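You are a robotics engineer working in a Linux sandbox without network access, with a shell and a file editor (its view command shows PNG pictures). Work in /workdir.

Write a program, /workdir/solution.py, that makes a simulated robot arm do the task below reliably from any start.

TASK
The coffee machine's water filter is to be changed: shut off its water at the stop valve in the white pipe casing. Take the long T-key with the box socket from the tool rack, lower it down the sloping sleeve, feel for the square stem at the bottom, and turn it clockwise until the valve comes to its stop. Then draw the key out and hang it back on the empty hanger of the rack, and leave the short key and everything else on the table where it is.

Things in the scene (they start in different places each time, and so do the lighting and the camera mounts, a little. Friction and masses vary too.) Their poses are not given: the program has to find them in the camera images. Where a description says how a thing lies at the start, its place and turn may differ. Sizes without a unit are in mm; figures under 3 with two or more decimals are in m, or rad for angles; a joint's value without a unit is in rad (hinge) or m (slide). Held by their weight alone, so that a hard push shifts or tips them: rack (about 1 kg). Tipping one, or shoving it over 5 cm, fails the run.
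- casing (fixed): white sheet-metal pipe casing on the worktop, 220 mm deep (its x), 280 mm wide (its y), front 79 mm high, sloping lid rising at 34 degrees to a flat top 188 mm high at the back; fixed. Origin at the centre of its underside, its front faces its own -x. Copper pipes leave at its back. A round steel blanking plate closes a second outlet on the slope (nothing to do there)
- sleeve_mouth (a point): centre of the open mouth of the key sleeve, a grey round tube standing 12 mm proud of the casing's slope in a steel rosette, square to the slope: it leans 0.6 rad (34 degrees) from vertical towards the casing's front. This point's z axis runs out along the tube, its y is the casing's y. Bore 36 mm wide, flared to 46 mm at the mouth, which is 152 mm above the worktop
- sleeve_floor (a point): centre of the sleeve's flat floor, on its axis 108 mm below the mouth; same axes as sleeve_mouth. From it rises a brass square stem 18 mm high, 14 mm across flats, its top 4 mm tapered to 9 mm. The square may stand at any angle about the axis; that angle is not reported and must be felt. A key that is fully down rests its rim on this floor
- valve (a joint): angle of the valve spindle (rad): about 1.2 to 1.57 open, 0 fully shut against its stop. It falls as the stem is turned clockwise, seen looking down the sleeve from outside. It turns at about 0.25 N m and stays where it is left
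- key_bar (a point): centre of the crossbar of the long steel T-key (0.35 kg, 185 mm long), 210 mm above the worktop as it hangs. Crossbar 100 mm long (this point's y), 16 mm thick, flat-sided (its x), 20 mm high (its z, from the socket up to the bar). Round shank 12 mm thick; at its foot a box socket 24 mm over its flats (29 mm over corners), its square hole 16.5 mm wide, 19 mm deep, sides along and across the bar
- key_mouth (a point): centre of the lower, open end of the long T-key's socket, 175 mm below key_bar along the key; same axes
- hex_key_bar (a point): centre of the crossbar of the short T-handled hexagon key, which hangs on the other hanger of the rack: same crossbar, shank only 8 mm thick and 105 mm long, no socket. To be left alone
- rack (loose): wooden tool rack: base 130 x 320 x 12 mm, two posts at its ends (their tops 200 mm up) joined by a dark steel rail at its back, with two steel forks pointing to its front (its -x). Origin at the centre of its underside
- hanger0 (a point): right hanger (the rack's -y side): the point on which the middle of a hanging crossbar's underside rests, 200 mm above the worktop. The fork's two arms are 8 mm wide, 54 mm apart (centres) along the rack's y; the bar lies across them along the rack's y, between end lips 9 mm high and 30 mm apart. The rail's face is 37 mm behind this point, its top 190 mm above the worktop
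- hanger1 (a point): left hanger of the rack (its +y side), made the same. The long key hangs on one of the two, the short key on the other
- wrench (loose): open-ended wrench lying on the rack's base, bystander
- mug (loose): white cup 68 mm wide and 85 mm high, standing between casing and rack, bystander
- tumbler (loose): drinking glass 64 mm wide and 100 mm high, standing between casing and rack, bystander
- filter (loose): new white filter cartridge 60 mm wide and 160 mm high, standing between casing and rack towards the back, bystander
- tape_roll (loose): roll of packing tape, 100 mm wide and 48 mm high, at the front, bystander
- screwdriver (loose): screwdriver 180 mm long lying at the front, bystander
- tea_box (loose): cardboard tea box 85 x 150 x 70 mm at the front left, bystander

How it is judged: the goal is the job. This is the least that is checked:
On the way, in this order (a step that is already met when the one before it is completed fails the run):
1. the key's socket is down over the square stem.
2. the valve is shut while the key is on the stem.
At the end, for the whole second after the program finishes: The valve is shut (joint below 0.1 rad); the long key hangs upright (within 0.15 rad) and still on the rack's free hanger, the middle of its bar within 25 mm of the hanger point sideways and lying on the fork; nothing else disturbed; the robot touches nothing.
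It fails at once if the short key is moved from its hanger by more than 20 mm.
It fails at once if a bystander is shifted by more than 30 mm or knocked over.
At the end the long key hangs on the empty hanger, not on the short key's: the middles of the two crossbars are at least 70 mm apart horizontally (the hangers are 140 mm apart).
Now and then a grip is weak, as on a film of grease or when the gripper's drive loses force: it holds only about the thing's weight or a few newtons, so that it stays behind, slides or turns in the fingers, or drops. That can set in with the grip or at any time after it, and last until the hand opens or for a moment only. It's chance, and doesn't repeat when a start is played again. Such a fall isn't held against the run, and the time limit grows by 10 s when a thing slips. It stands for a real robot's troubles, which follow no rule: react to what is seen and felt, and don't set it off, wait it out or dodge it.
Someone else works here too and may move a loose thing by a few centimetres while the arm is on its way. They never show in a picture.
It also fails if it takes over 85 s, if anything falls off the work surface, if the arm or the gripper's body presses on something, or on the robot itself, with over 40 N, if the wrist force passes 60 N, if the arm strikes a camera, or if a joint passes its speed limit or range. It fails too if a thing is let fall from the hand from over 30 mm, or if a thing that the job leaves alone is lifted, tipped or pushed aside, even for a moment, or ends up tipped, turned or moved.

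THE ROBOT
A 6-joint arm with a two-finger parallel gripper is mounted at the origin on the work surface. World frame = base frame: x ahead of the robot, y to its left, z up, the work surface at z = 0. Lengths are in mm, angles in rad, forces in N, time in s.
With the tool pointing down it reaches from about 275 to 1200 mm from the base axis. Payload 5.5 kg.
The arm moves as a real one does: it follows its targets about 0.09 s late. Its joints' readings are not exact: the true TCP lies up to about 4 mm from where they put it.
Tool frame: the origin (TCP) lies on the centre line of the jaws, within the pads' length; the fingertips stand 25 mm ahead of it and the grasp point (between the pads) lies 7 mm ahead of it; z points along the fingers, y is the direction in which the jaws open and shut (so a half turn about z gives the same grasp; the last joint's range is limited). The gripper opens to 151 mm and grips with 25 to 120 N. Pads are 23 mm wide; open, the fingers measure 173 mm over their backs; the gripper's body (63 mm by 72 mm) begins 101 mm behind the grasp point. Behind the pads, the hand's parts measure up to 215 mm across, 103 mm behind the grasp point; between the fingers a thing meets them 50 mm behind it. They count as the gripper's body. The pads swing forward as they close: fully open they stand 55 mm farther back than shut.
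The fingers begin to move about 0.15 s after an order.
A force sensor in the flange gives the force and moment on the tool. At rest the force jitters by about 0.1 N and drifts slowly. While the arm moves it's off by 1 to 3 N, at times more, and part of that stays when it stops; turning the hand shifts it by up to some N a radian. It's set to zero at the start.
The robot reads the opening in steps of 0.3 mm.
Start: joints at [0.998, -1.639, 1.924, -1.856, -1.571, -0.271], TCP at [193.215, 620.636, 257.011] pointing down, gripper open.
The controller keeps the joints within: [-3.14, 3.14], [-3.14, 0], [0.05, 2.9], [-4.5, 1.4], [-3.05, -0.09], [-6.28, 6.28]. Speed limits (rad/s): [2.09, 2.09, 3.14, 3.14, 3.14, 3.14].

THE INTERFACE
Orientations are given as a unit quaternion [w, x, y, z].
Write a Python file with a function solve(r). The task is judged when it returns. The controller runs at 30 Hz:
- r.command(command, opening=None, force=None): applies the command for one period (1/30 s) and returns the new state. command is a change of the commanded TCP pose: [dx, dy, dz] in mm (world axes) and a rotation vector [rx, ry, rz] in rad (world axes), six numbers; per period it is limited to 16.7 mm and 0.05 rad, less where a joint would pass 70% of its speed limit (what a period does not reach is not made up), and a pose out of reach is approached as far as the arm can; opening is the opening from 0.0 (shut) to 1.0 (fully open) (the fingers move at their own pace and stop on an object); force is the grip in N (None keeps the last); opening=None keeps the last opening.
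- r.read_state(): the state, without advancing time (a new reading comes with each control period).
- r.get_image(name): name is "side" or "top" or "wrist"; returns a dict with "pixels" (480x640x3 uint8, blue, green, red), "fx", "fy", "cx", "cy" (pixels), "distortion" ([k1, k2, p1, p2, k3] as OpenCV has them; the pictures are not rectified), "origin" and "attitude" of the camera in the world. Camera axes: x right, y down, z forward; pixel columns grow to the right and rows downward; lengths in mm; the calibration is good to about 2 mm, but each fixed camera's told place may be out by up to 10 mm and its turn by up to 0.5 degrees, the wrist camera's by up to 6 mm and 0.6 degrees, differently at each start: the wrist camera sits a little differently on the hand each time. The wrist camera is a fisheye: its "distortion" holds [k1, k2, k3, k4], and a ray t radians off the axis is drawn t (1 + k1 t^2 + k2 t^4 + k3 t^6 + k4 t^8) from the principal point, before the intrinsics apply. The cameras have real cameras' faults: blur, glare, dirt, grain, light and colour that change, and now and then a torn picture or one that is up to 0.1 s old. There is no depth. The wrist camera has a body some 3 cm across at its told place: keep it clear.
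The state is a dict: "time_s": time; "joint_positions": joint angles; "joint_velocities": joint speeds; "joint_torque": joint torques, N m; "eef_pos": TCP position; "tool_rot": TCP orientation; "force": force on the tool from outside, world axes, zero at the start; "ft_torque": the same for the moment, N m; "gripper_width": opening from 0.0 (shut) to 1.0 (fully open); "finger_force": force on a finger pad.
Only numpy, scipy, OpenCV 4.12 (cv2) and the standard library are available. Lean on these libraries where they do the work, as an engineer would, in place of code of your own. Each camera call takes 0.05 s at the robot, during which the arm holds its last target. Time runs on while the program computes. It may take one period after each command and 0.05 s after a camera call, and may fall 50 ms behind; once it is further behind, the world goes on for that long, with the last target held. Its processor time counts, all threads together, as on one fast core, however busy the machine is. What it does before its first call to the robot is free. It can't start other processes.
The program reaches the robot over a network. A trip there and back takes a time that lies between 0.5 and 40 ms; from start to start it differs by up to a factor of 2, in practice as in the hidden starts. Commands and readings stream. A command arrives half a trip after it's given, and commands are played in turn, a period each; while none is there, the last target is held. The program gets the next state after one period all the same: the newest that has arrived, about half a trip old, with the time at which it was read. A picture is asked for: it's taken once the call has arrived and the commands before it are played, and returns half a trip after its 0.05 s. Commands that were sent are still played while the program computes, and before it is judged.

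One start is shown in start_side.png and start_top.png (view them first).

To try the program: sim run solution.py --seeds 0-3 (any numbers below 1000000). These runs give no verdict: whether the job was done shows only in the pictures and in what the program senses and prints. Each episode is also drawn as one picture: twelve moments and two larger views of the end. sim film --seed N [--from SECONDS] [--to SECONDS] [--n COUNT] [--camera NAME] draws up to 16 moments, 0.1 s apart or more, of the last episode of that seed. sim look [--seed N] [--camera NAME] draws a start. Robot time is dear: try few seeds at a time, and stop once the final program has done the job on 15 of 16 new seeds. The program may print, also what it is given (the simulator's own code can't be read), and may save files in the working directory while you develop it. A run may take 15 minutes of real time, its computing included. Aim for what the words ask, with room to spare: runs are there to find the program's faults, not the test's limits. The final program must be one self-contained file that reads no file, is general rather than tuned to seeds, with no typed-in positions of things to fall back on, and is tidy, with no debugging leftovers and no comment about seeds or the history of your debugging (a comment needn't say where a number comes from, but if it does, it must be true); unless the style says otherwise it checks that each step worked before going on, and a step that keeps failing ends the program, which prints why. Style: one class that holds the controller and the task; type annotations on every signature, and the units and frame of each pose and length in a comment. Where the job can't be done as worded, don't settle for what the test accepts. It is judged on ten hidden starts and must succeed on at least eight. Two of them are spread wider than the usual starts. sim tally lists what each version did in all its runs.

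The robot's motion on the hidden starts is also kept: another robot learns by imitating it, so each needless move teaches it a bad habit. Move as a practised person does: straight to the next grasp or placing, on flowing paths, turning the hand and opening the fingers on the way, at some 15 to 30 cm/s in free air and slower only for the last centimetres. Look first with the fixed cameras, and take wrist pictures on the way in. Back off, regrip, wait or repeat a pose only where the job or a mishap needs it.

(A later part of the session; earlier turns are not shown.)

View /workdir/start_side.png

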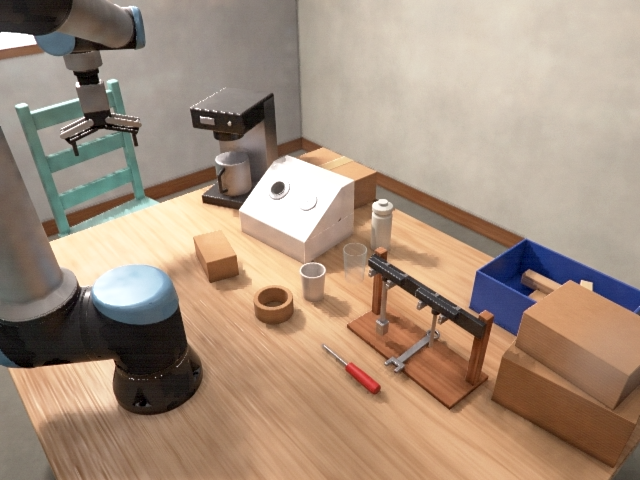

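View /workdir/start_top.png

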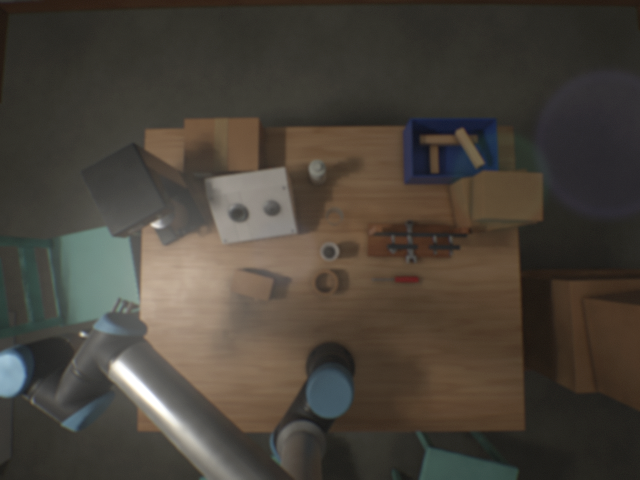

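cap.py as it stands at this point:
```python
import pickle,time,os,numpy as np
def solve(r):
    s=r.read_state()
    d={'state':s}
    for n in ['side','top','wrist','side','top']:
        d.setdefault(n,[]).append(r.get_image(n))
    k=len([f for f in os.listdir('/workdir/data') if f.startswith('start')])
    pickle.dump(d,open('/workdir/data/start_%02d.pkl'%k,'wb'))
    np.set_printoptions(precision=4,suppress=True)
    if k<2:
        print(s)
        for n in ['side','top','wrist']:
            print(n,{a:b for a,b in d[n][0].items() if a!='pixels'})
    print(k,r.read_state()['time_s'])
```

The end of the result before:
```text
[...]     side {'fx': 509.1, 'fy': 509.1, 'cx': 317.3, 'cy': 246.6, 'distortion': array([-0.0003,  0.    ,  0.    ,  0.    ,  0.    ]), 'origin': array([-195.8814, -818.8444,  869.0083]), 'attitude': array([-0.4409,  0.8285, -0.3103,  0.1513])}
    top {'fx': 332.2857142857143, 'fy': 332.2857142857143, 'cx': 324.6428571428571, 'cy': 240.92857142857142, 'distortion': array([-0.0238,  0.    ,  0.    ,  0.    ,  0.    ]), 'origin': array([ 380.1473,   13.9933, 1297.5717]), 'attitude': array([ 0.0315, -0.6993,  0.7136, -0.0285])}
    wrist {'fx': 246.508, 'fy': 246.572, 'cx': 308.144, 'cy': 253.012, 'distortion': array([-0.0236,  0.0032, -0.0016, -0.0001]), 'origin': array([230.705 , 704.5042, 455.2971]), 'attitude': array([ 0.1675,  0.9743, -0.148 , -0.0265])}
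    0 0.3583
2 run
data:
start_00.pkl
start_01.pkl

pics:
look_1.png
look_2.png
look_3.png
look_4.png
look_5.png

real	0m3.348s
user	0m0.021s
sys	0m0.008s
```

```bash
cd /workdir; rm data/*; cat > cap.py <<'E'
import pickle,numpy as np
def solve(r):
    d={'state':r.read_state()}
    for n in ['side','top','wrist','side','top']:
        d.setdefault(n,[]).append(r.get_image(n))
    k='%d'%abs(d['side'][0]['origin'][0]*1000)
    pickle.dump(d,open('/workdir/data/s_%s.pkl'%k,'wb'))
    print('KEY',k)
E
sim run cap.py --seeds 0-23 > cap.log; python3 - <<'E'
import re,os
t=open('/workdir/cap.log').read()
for s,k in re.findall(r'seed (\d+):.*?KEY (\d+)',t,re.S): os.rename(f'/workdir/data/s_{k}.pkl',f'/workdir/data/start_{int(s):02d}.pkl')
import pickle,cv2,numpy as np
for cam in ['side','top']:
  for b in range(2):
    ims=[pickle.load(open(f'/workdir/data/start_{i:02d}.pkl','rb'))[cam][0]['pixels'] for i in range(b*12,b*12+12)]
    if cam=='top': ims=[cv2.resize(i[90:330,160:520],None,fx=1.4,fy=1.4,interpolation=cv2.INTER_CUBIC) for i in ims]
    else: ims=[i[80:440,120:600] for i in ims]
    cv2.imwrite(f'/workdir/pics/m_{cam}{b}.png',np.vstack([np.hstack(ims[j*4:j*4+4]) for j in range(3)]))
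E
```

View /workdir/pics/m_side0.png

View /workdir/pics/m_top0.png

View /workdir/pics/m_side1.png

View /workdir/pics/m_top1.png

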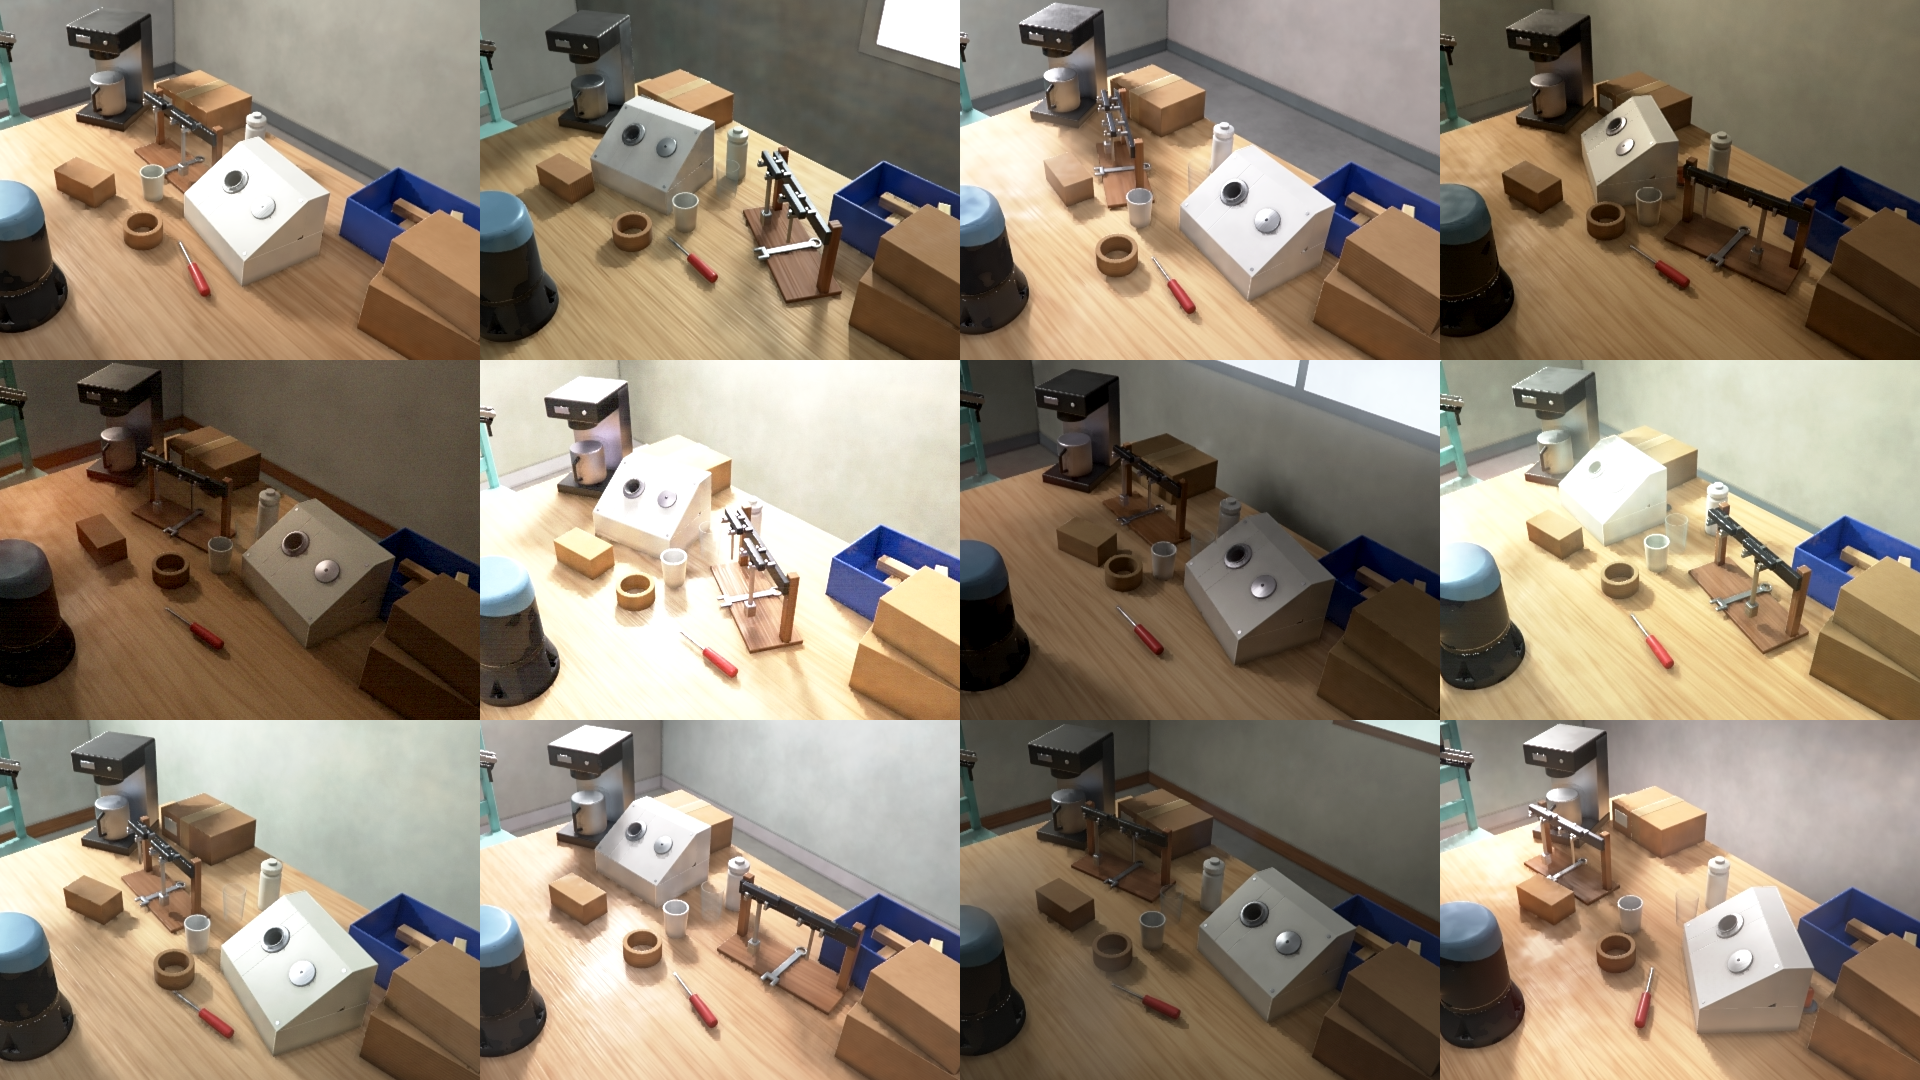

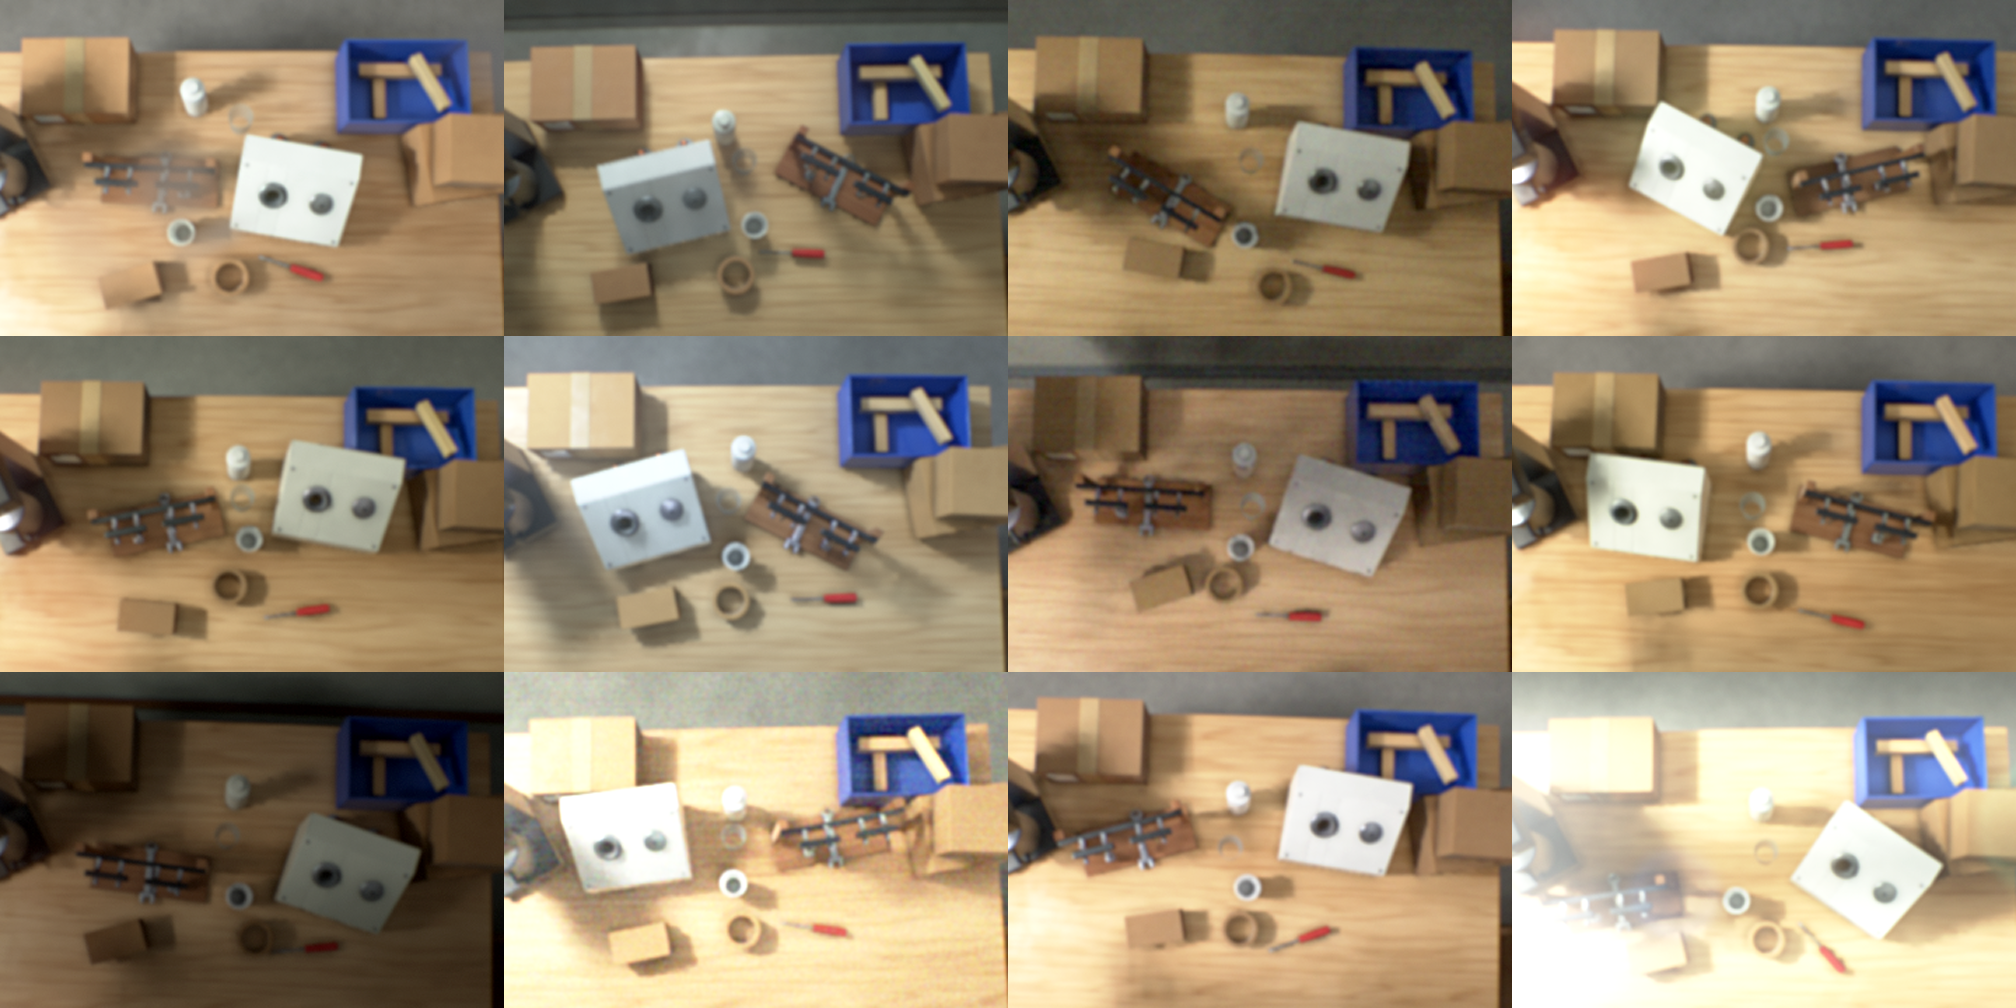

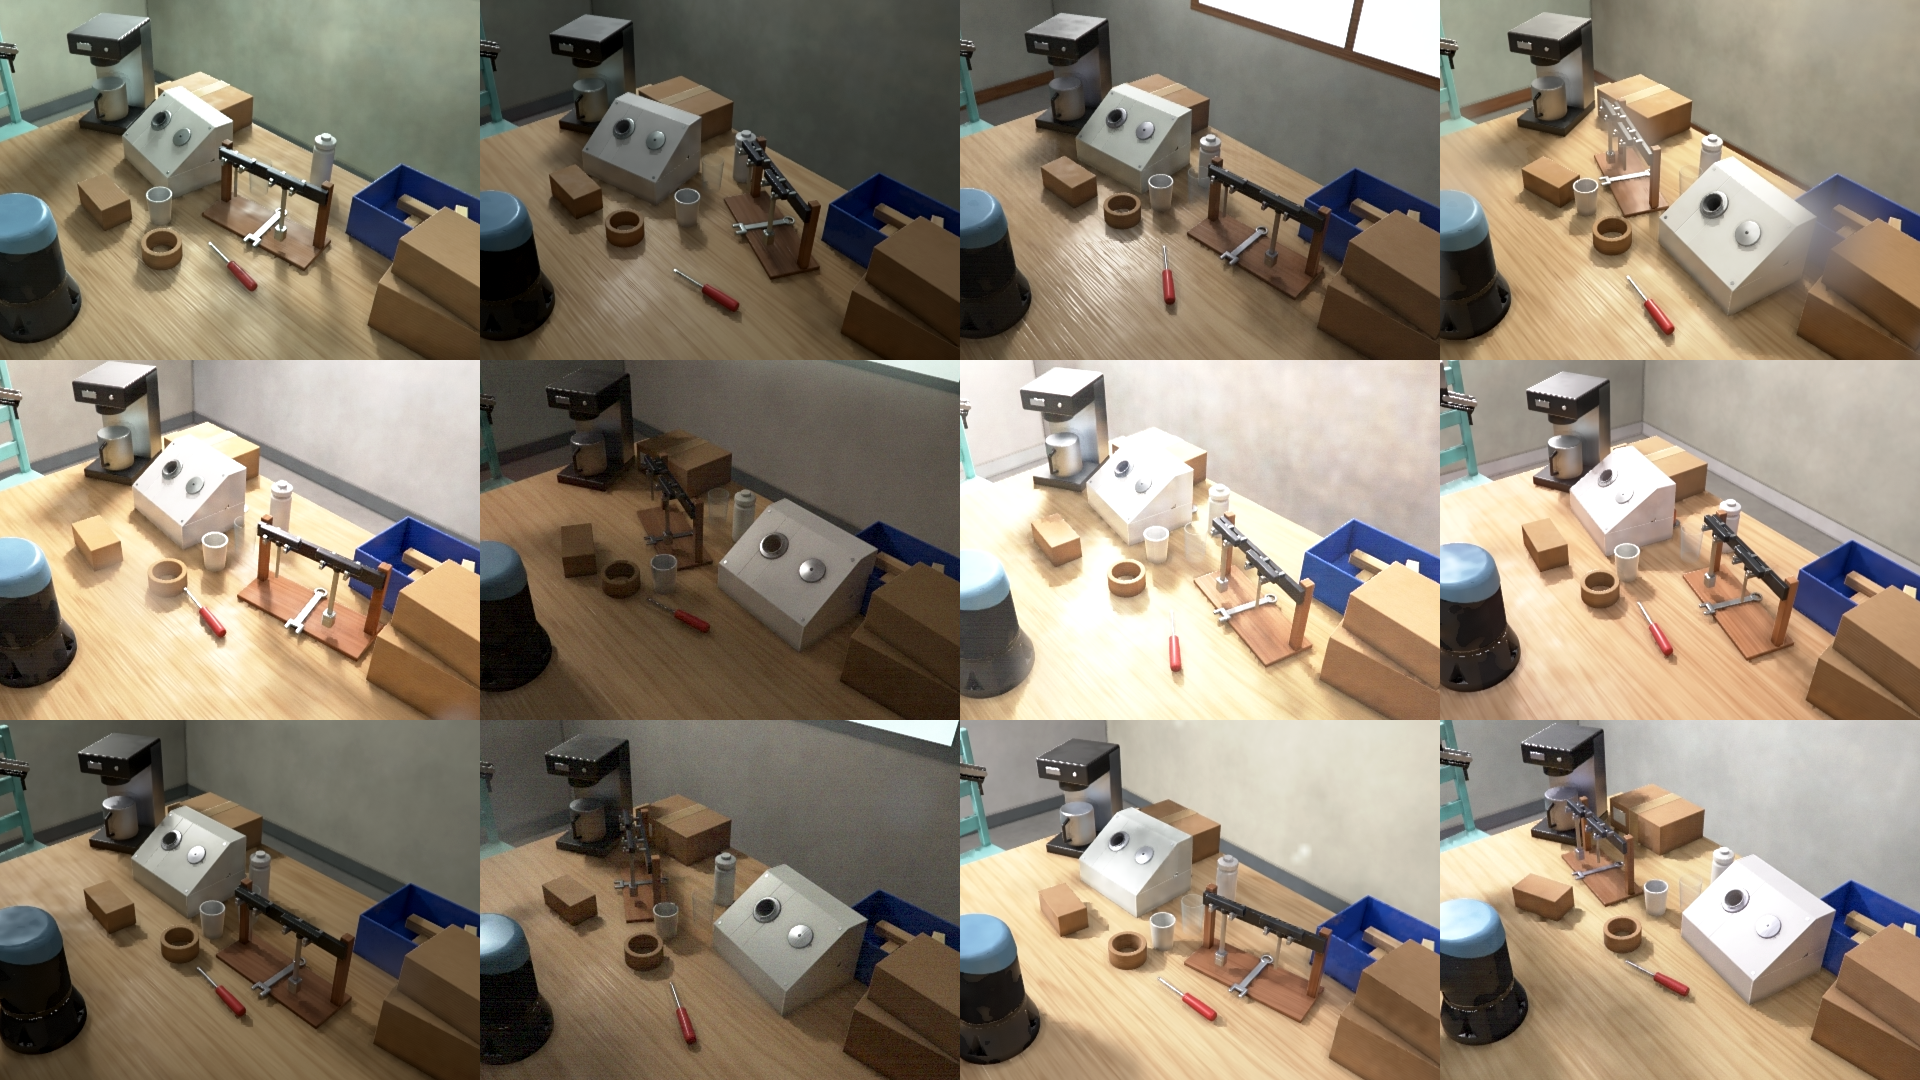

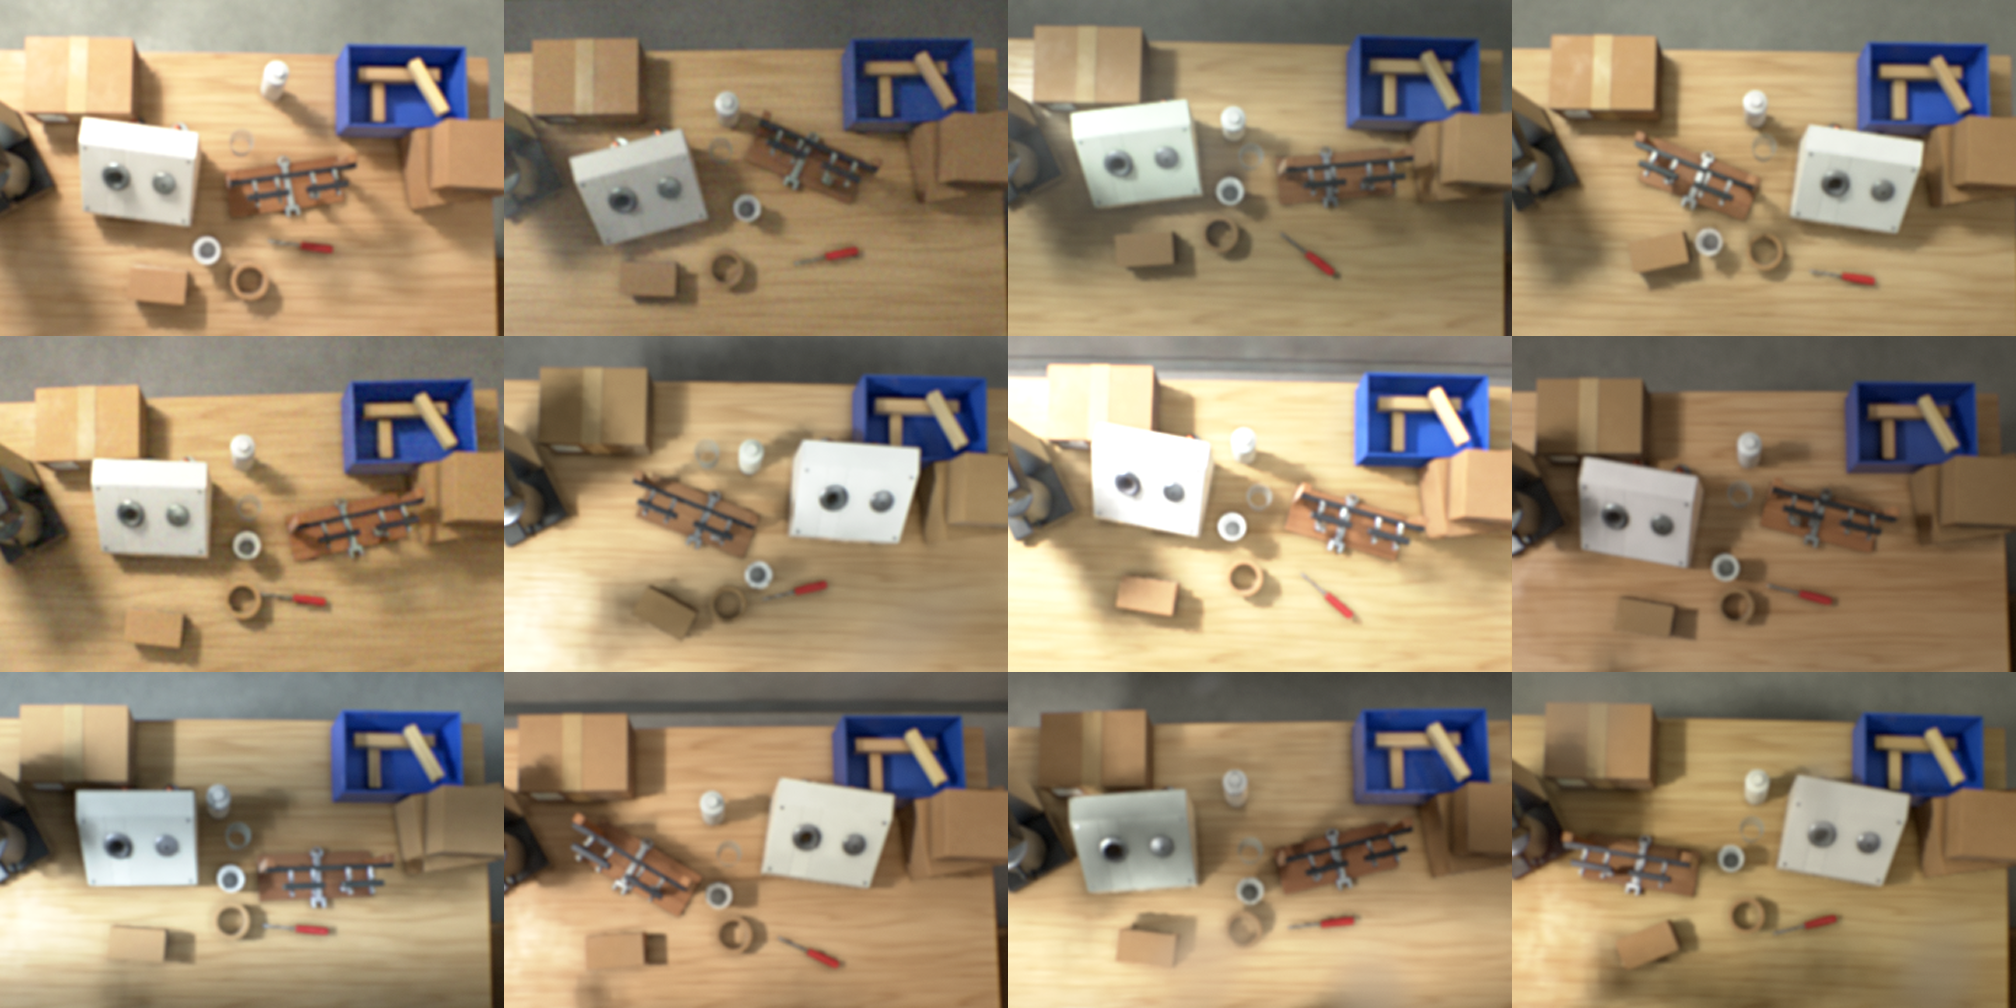

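```bash
cd /workdir; cat > lib.py <<'E'
import pickle,cv2,numpy as np
from scipy.spatial.transform import Rotation as Rot
np.set_printoptions(precision=3,suppress=True,linewidth=160)
def Rq(q): return Rot.from_quat(q,scalar_first=True).as_matrix()
def proj(im,P,o=None,R=None):
    R=Rq(im['attitude']) if R is None else R; o=im['origin'] if o is None else o
    c=(P-o)@R; k=im['distortion']
    if len(k)==4:
        r=np.hypot(c[...,0],c[...,1])+1e-9; t=np.arctan2(r,c[...,2]); t2=t*t
        s=t*(1+t2*(k[0]+t2*(k[1]+t2*(k[2]+t2*k[3]))))/r
    else:
        r2=(c[...,0]**2+c[...,1]**2)/c[...,2]**2; s=(1+k[0]*r2)/c[...,2]
    return np.stack([im['fx']*c[...,0]*s+im['cx'],im['fy']*c[...,1]*s+im['cy']],-1)
def ortho(im,z,x0,x1,y0,y1,s):
    X,Y=np.meshgrid(np.arange(x1,x0,-s),np.arange(y1,y0,-s),indexing='ij')
    uv=proj(im,np.stack([X,Y,X*0+z],-1)).astype(np.float32)
    return cv2.remap(im['pixels'],uv[...,0],uv[...,1],cv2.INTER_CUBIC)
def load(i): return pickle.load(open(f'/workdir/data/start_{i:02d}.pkl','rb'))
E
python3 - <<'E'
from lib import *
rows=[]
for i in [1,2]:
    d=load(i); rows.append(np.hstack([ortho(d['top'][0],z,250,800,-500,500,1.0) for z in (152,200)]))
cv2.imwrite('pics/a.png',np.vstack(rows))
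d=load(16);e=load(14)
cv2.imwrite('pics/b.png',np.hstack([cv2.resize(d['side'][0]['pixels'][200:400,340:540],None,fx=4.5,fy=4.5,interpolation=cv2.INTER_CUBIC),cv2.resize(load(2)['side'][0]['pixels'][200:400,320:520],None,fx=4.5,fy=4.5,interpolation=cv2.INTER_CUBIC)]))
ims=[load(i)['wrist'][0]['pixels'][250:480,80:520] for i in range(12)]
cv2.imwrite('pics/c.png',np.vstack([np.hstack(ims[j*4:j*4+4]) for j in range(3)]))
s=d['state'];R=Rq(s['tool_rot']);w=d['wrist'][0]
print((w['origin']-s['eef_pos'])@R);print(R.T@Rq(w['attitude']))
E
```

View /workdir/pics/a.png

View /workdir/pics/b.png

View /workdir/pics/c.png

```text
[  91.221   10.866 -198.29 ]
[[-0.    -0.942 -0.334]
 [ 1.     0.001 -0.002]
 [ 0.002 -0.334  0.942]]
```

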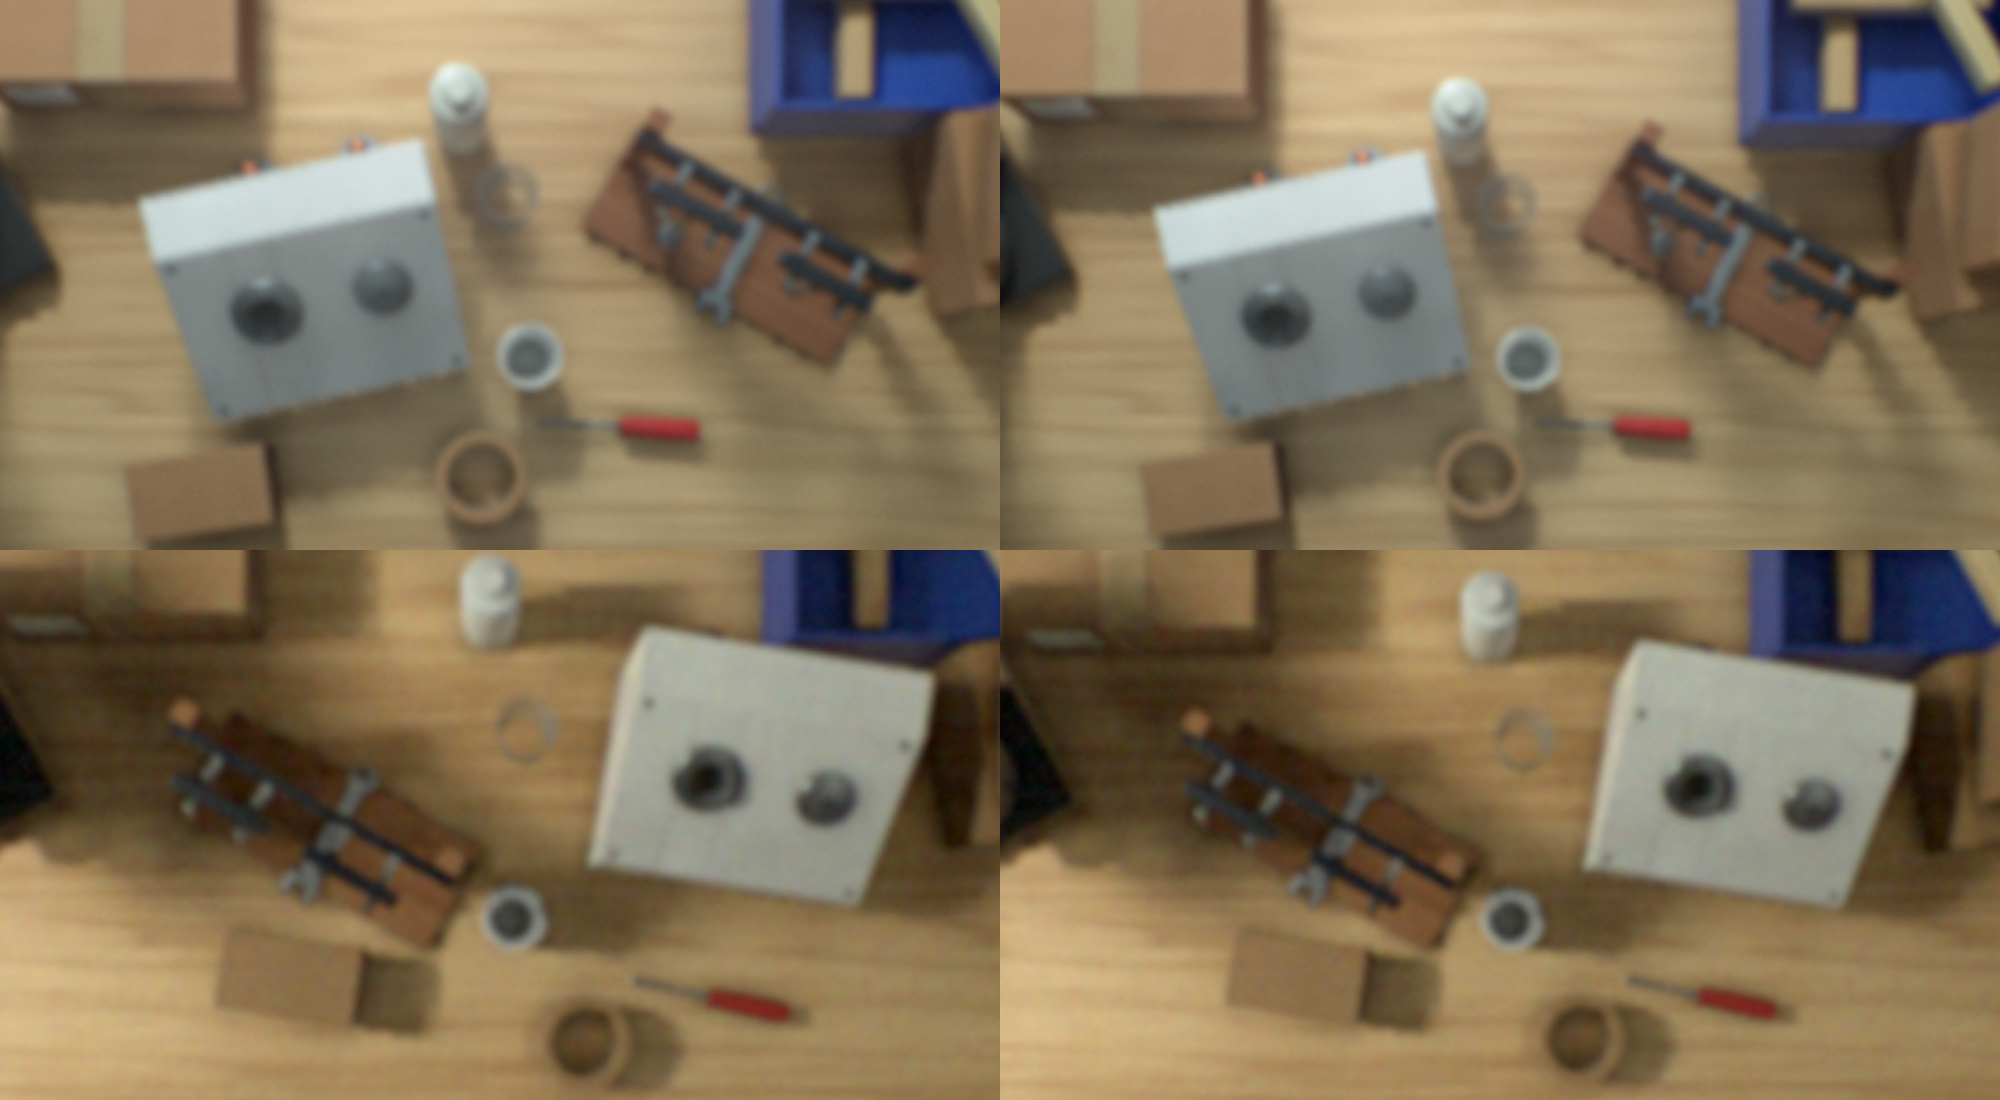

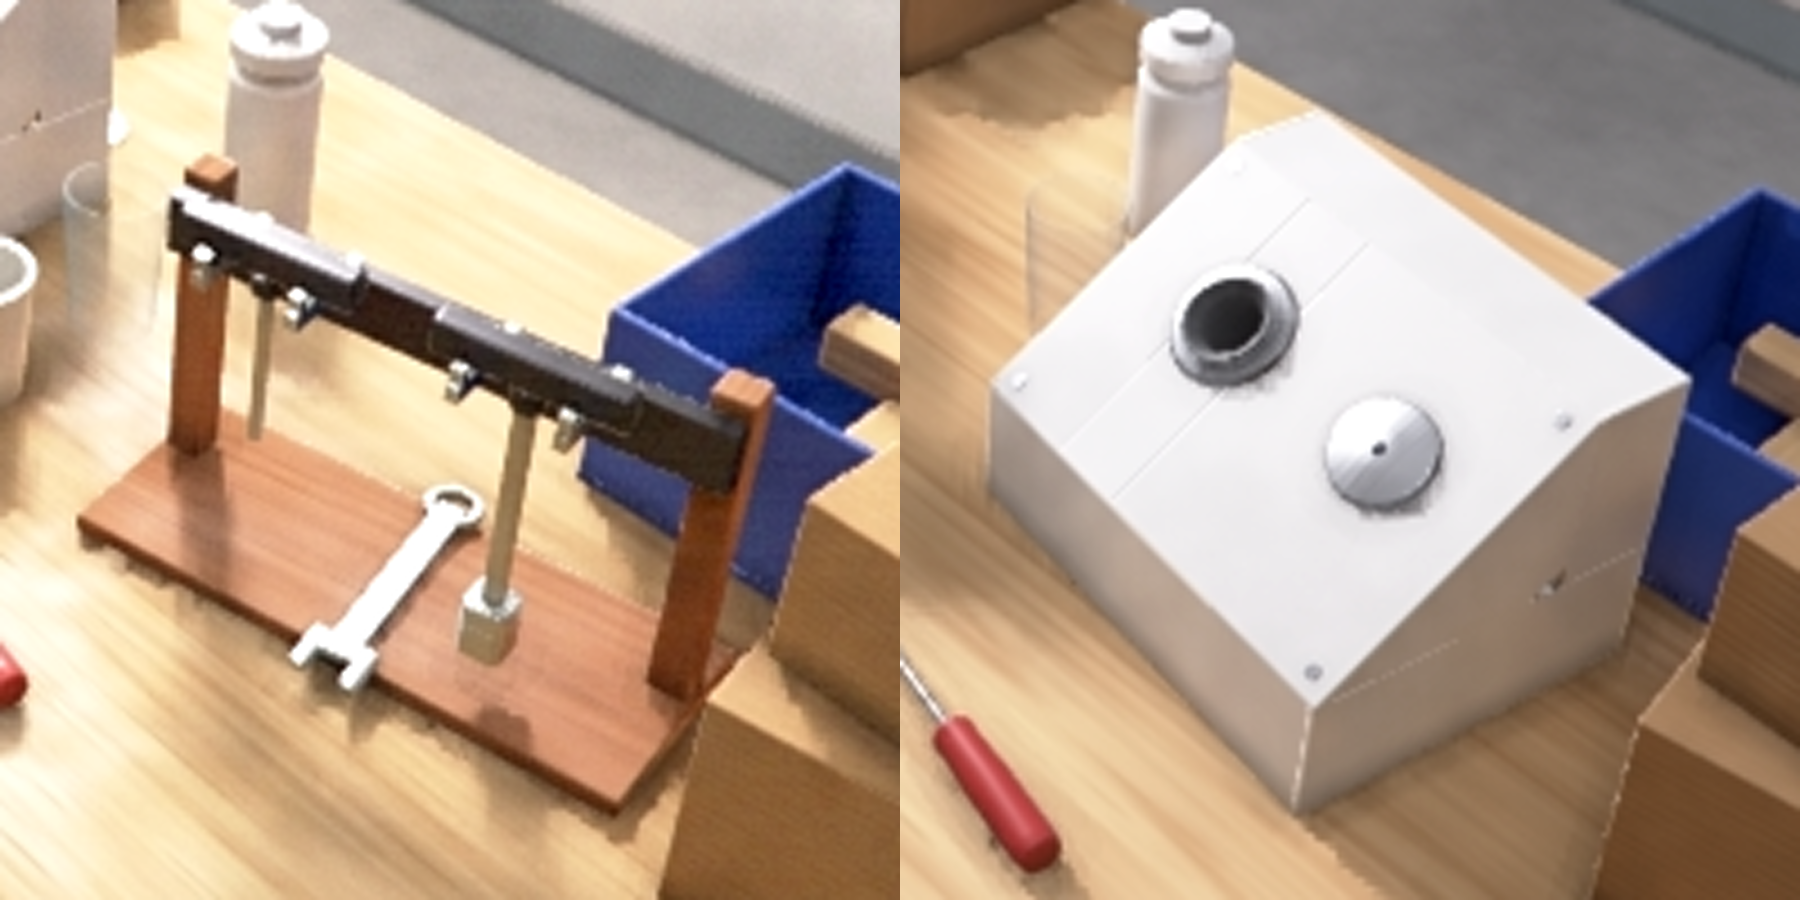

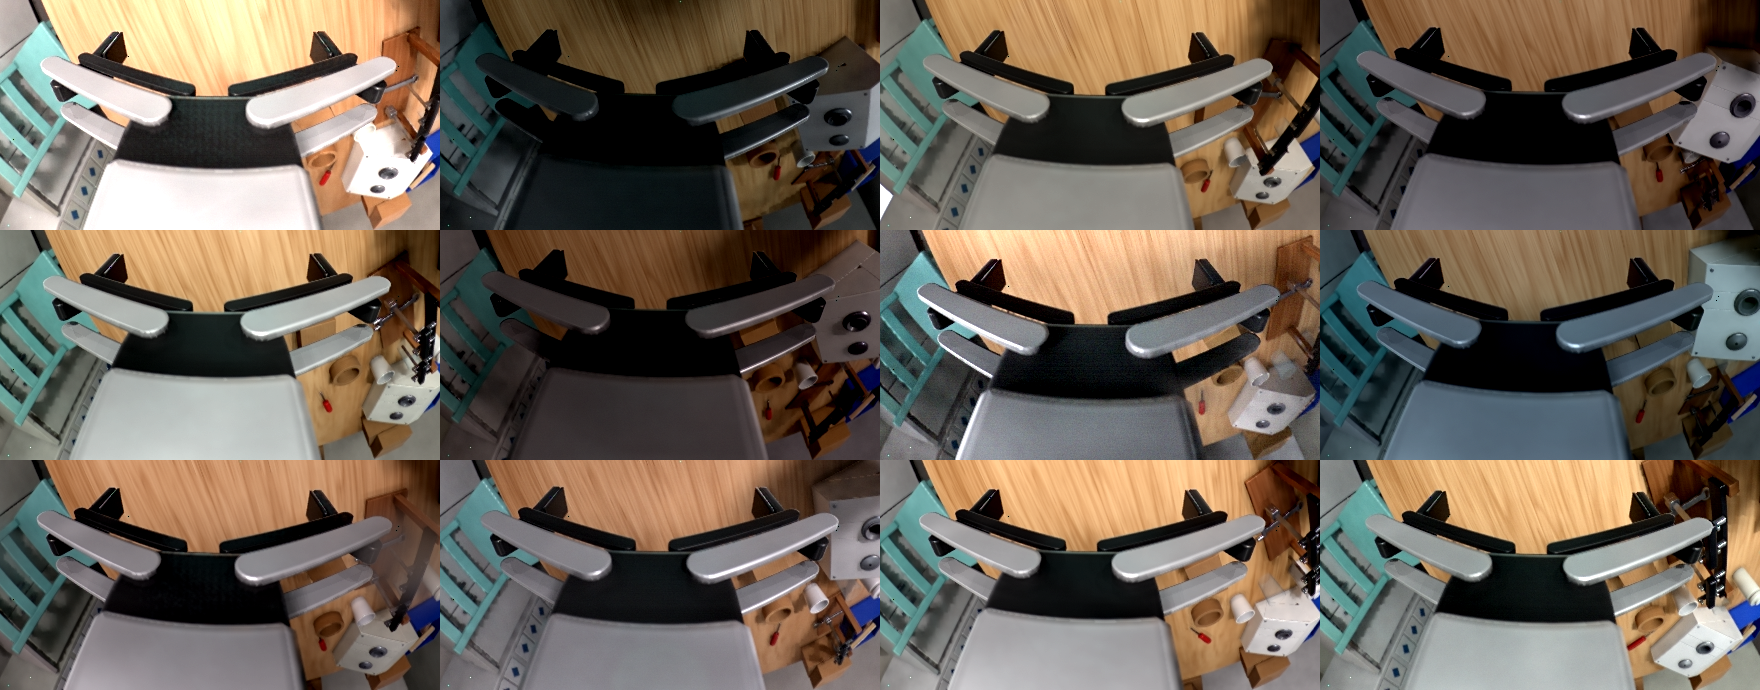

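```bash
cd /workdir; cat >> lib.py <<'E'
DH=[(180.7,0,np.pi/2),(0,-612.7,0),(0,-571.55,0),(174.15,0,np.pi/2),(119.85,0,-np.pi/2),(116.55,0,0)]
def fk(q,all=False):
    T=np.diag([-1.,-1,1,1]);o=[]
    for t,(d,a,al) in zip(q,DH):
        c,s,ca,sa=np.cos(t),np.sin(t),np.cos(al),np.sin(al)
        T=T@np.array([[c,-s*ca,s*sa,a*c],[s,c*ca,-c*sa,a*s],[0,sa,ca,d],[0,0,0,1]]);o.append(T)
    return o if all else T
def getlog(log,prefix):
    import re,os
    t=open(log).read()
    for b in re.split(r'(?m)^seed ',t)[1:]:
        s=int(b.split(':')[0]);m=re.search(r'KEY (\d+)',b)
        if m: os.rename(f'/workdir/data/s_{m.group(1)}.pkl',f'/workdir/data/{prefix}_{s:02d}.pkl')
E
cat > ex1.py <<'E'
import pickle,numpy as np
from scipy.spatial.transform import Rotation as Rot
def solve(r):
    s=r.read_state();log=[];pics=[]
    p=s['eef_pos'].copy();R=Rot.from_quat(s['tool_rot'],scalar_first=True)
    def pic(n,tag):
        a=r.read_state();im=r.get_image(n);pics.append(dict(im=im,name=n,tag=tag,before=a,after=r.read_state()))
    def move(P,Q,T,op=None,every=0):
        nonlocal p,R
        p0,R0=p.copy(),R;w=(Q*R0.inv()).as_rotvec();n=int(T*30)
        for i in range(1,n+1):
            u=i/n;u=u*u*(3-2*u);pn=p0+(np.array(P)-p0)*u;Rn=Rot.from_rotvec(w*u)*R0
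            st=r.command(np.r_[pn-p,(Rn*R.inv()).as_rotvec()],opening=op);p,R=pn,Rn;log.append(dict(st,cp=p,cq=R.as_quat(scalar_first=True)))
            if every and i%every==0: pic('wrist','move')
    def rest(tag):
        move(p,R,0.4);pic('wrist',tag)
    def ori(yaw,tilt=0,spin=0): return Rot.from_euler('z',yaw)*Rot.from_euler('y',-tilt)*Rot.from_matrix([[0,1,0],[1,0,0],[0,0,-1]])*Rot.from_euler('z',spin)
    for n in ['side','top','wrist']: pic(n,'start')
    m=np.array([488,235,152.]);yc=.204;ax=ori(yc,.6).apply([0,0,-1])
    move([450,235,380],ori(0),2.0,op=.3,every=15);rest('casing')
    k=np.array([583,-190,0.]);yr=-.51
    move(k+[0,0,350],ori(yr),2.4,every=12);rest('rack')
    move(k+[0,0,290],ori(yr),.7);rest('rack')
    move(k+[0,0,250],ori(yr),.7);rest('rack')
    move(k+[-100,-20,280],ori(yr,.5),1.4);rest('rack')
    move(k+[-40,-100,290],ori(yr,0,1.5),2);rest('rack')
    move(k+[-70,-125,280],ori(yr),2,op=16/151);rest('rack')
    move(m+ax*260,ori(yc,.6),2.6,every=12);rest('casing')
    move(m+ax*200,ori(yc,.6),.7);rest('casing')
    move(m+ax*80,ori(yc,.6),1);rest('casing')
    move(m+ax*80,ori(yc,.6,1.5),1.6);rest('casing')
    move(m+ax*80,ori(yc,.6,3),1.6);rest('casing')
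    k='%d'%abs(pics[0]['im']['origin'][0]*1000)
    pickle.dump(dict(log=log,pics=pics),open('/workdir/data/s_%s.pkl'%k,'wb'));print('KEY',k)
E
sim run ex1.py --seeds 1 | tee run.log; python3 - <<'E'
from lib import *
getlog('run.log','ex1')
d=pickle.load(open('data/ex1_01.pkl','rb'))
for s in d['log'][::100]:
    T=fk(s['joint_positions']);print((s['eef_pos']-T[:3,3])@T[:3,:3],Rot.from_matrix(T[:3,:3].T@Rq(s['tool_rot'])).as_rotvec(),s['joint_positions'])
for p in d['pics']:
    if p['name']!='wrist':continue
    o=[]
    for s in (p['before'],p['after']): o.append((p['im']['origin']-s['eef_pos'])@Rq(s['tool_rot']))
    a=p['after'];print(p['tag'],round(p['before']['time_s'],3),round(a['time_s'],3),*o,a['force'],a['ft_torque'],round(a['gripper_width']*151,1))
ims=[p['im']['pixels'] for p in d['pics'] if p['tag'] in('rack','casing')]
cv2.imwrite('pics/a.png',np.vstack([np.hstack(ims[j*3:j*3+3]) for j in range(4)]))
E
```

View /workdir/pics/a.png

```text
seed 1: ran (27.22 s)
  peaks (forces smoothed over 0.04 s; joint_speed as a share of its limit): {'wrist_N': 5.65, 'joint_speed': 0.44}
  printed:
    KEY 195881
seed 1 drawn, picture: /workdir/pics/film_27_1.png
1 run
Traceback (most recent call last):
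  File "<stdin>", line 2, in <module>
  File "/workdir/lib.py", line 30, in getlog
    s=int(b.split(':')[0]);m=re.search(r'KEY (\d+)',b)
ValueError: invalid literal for int() with base 10: '1 drawn, picture'
```

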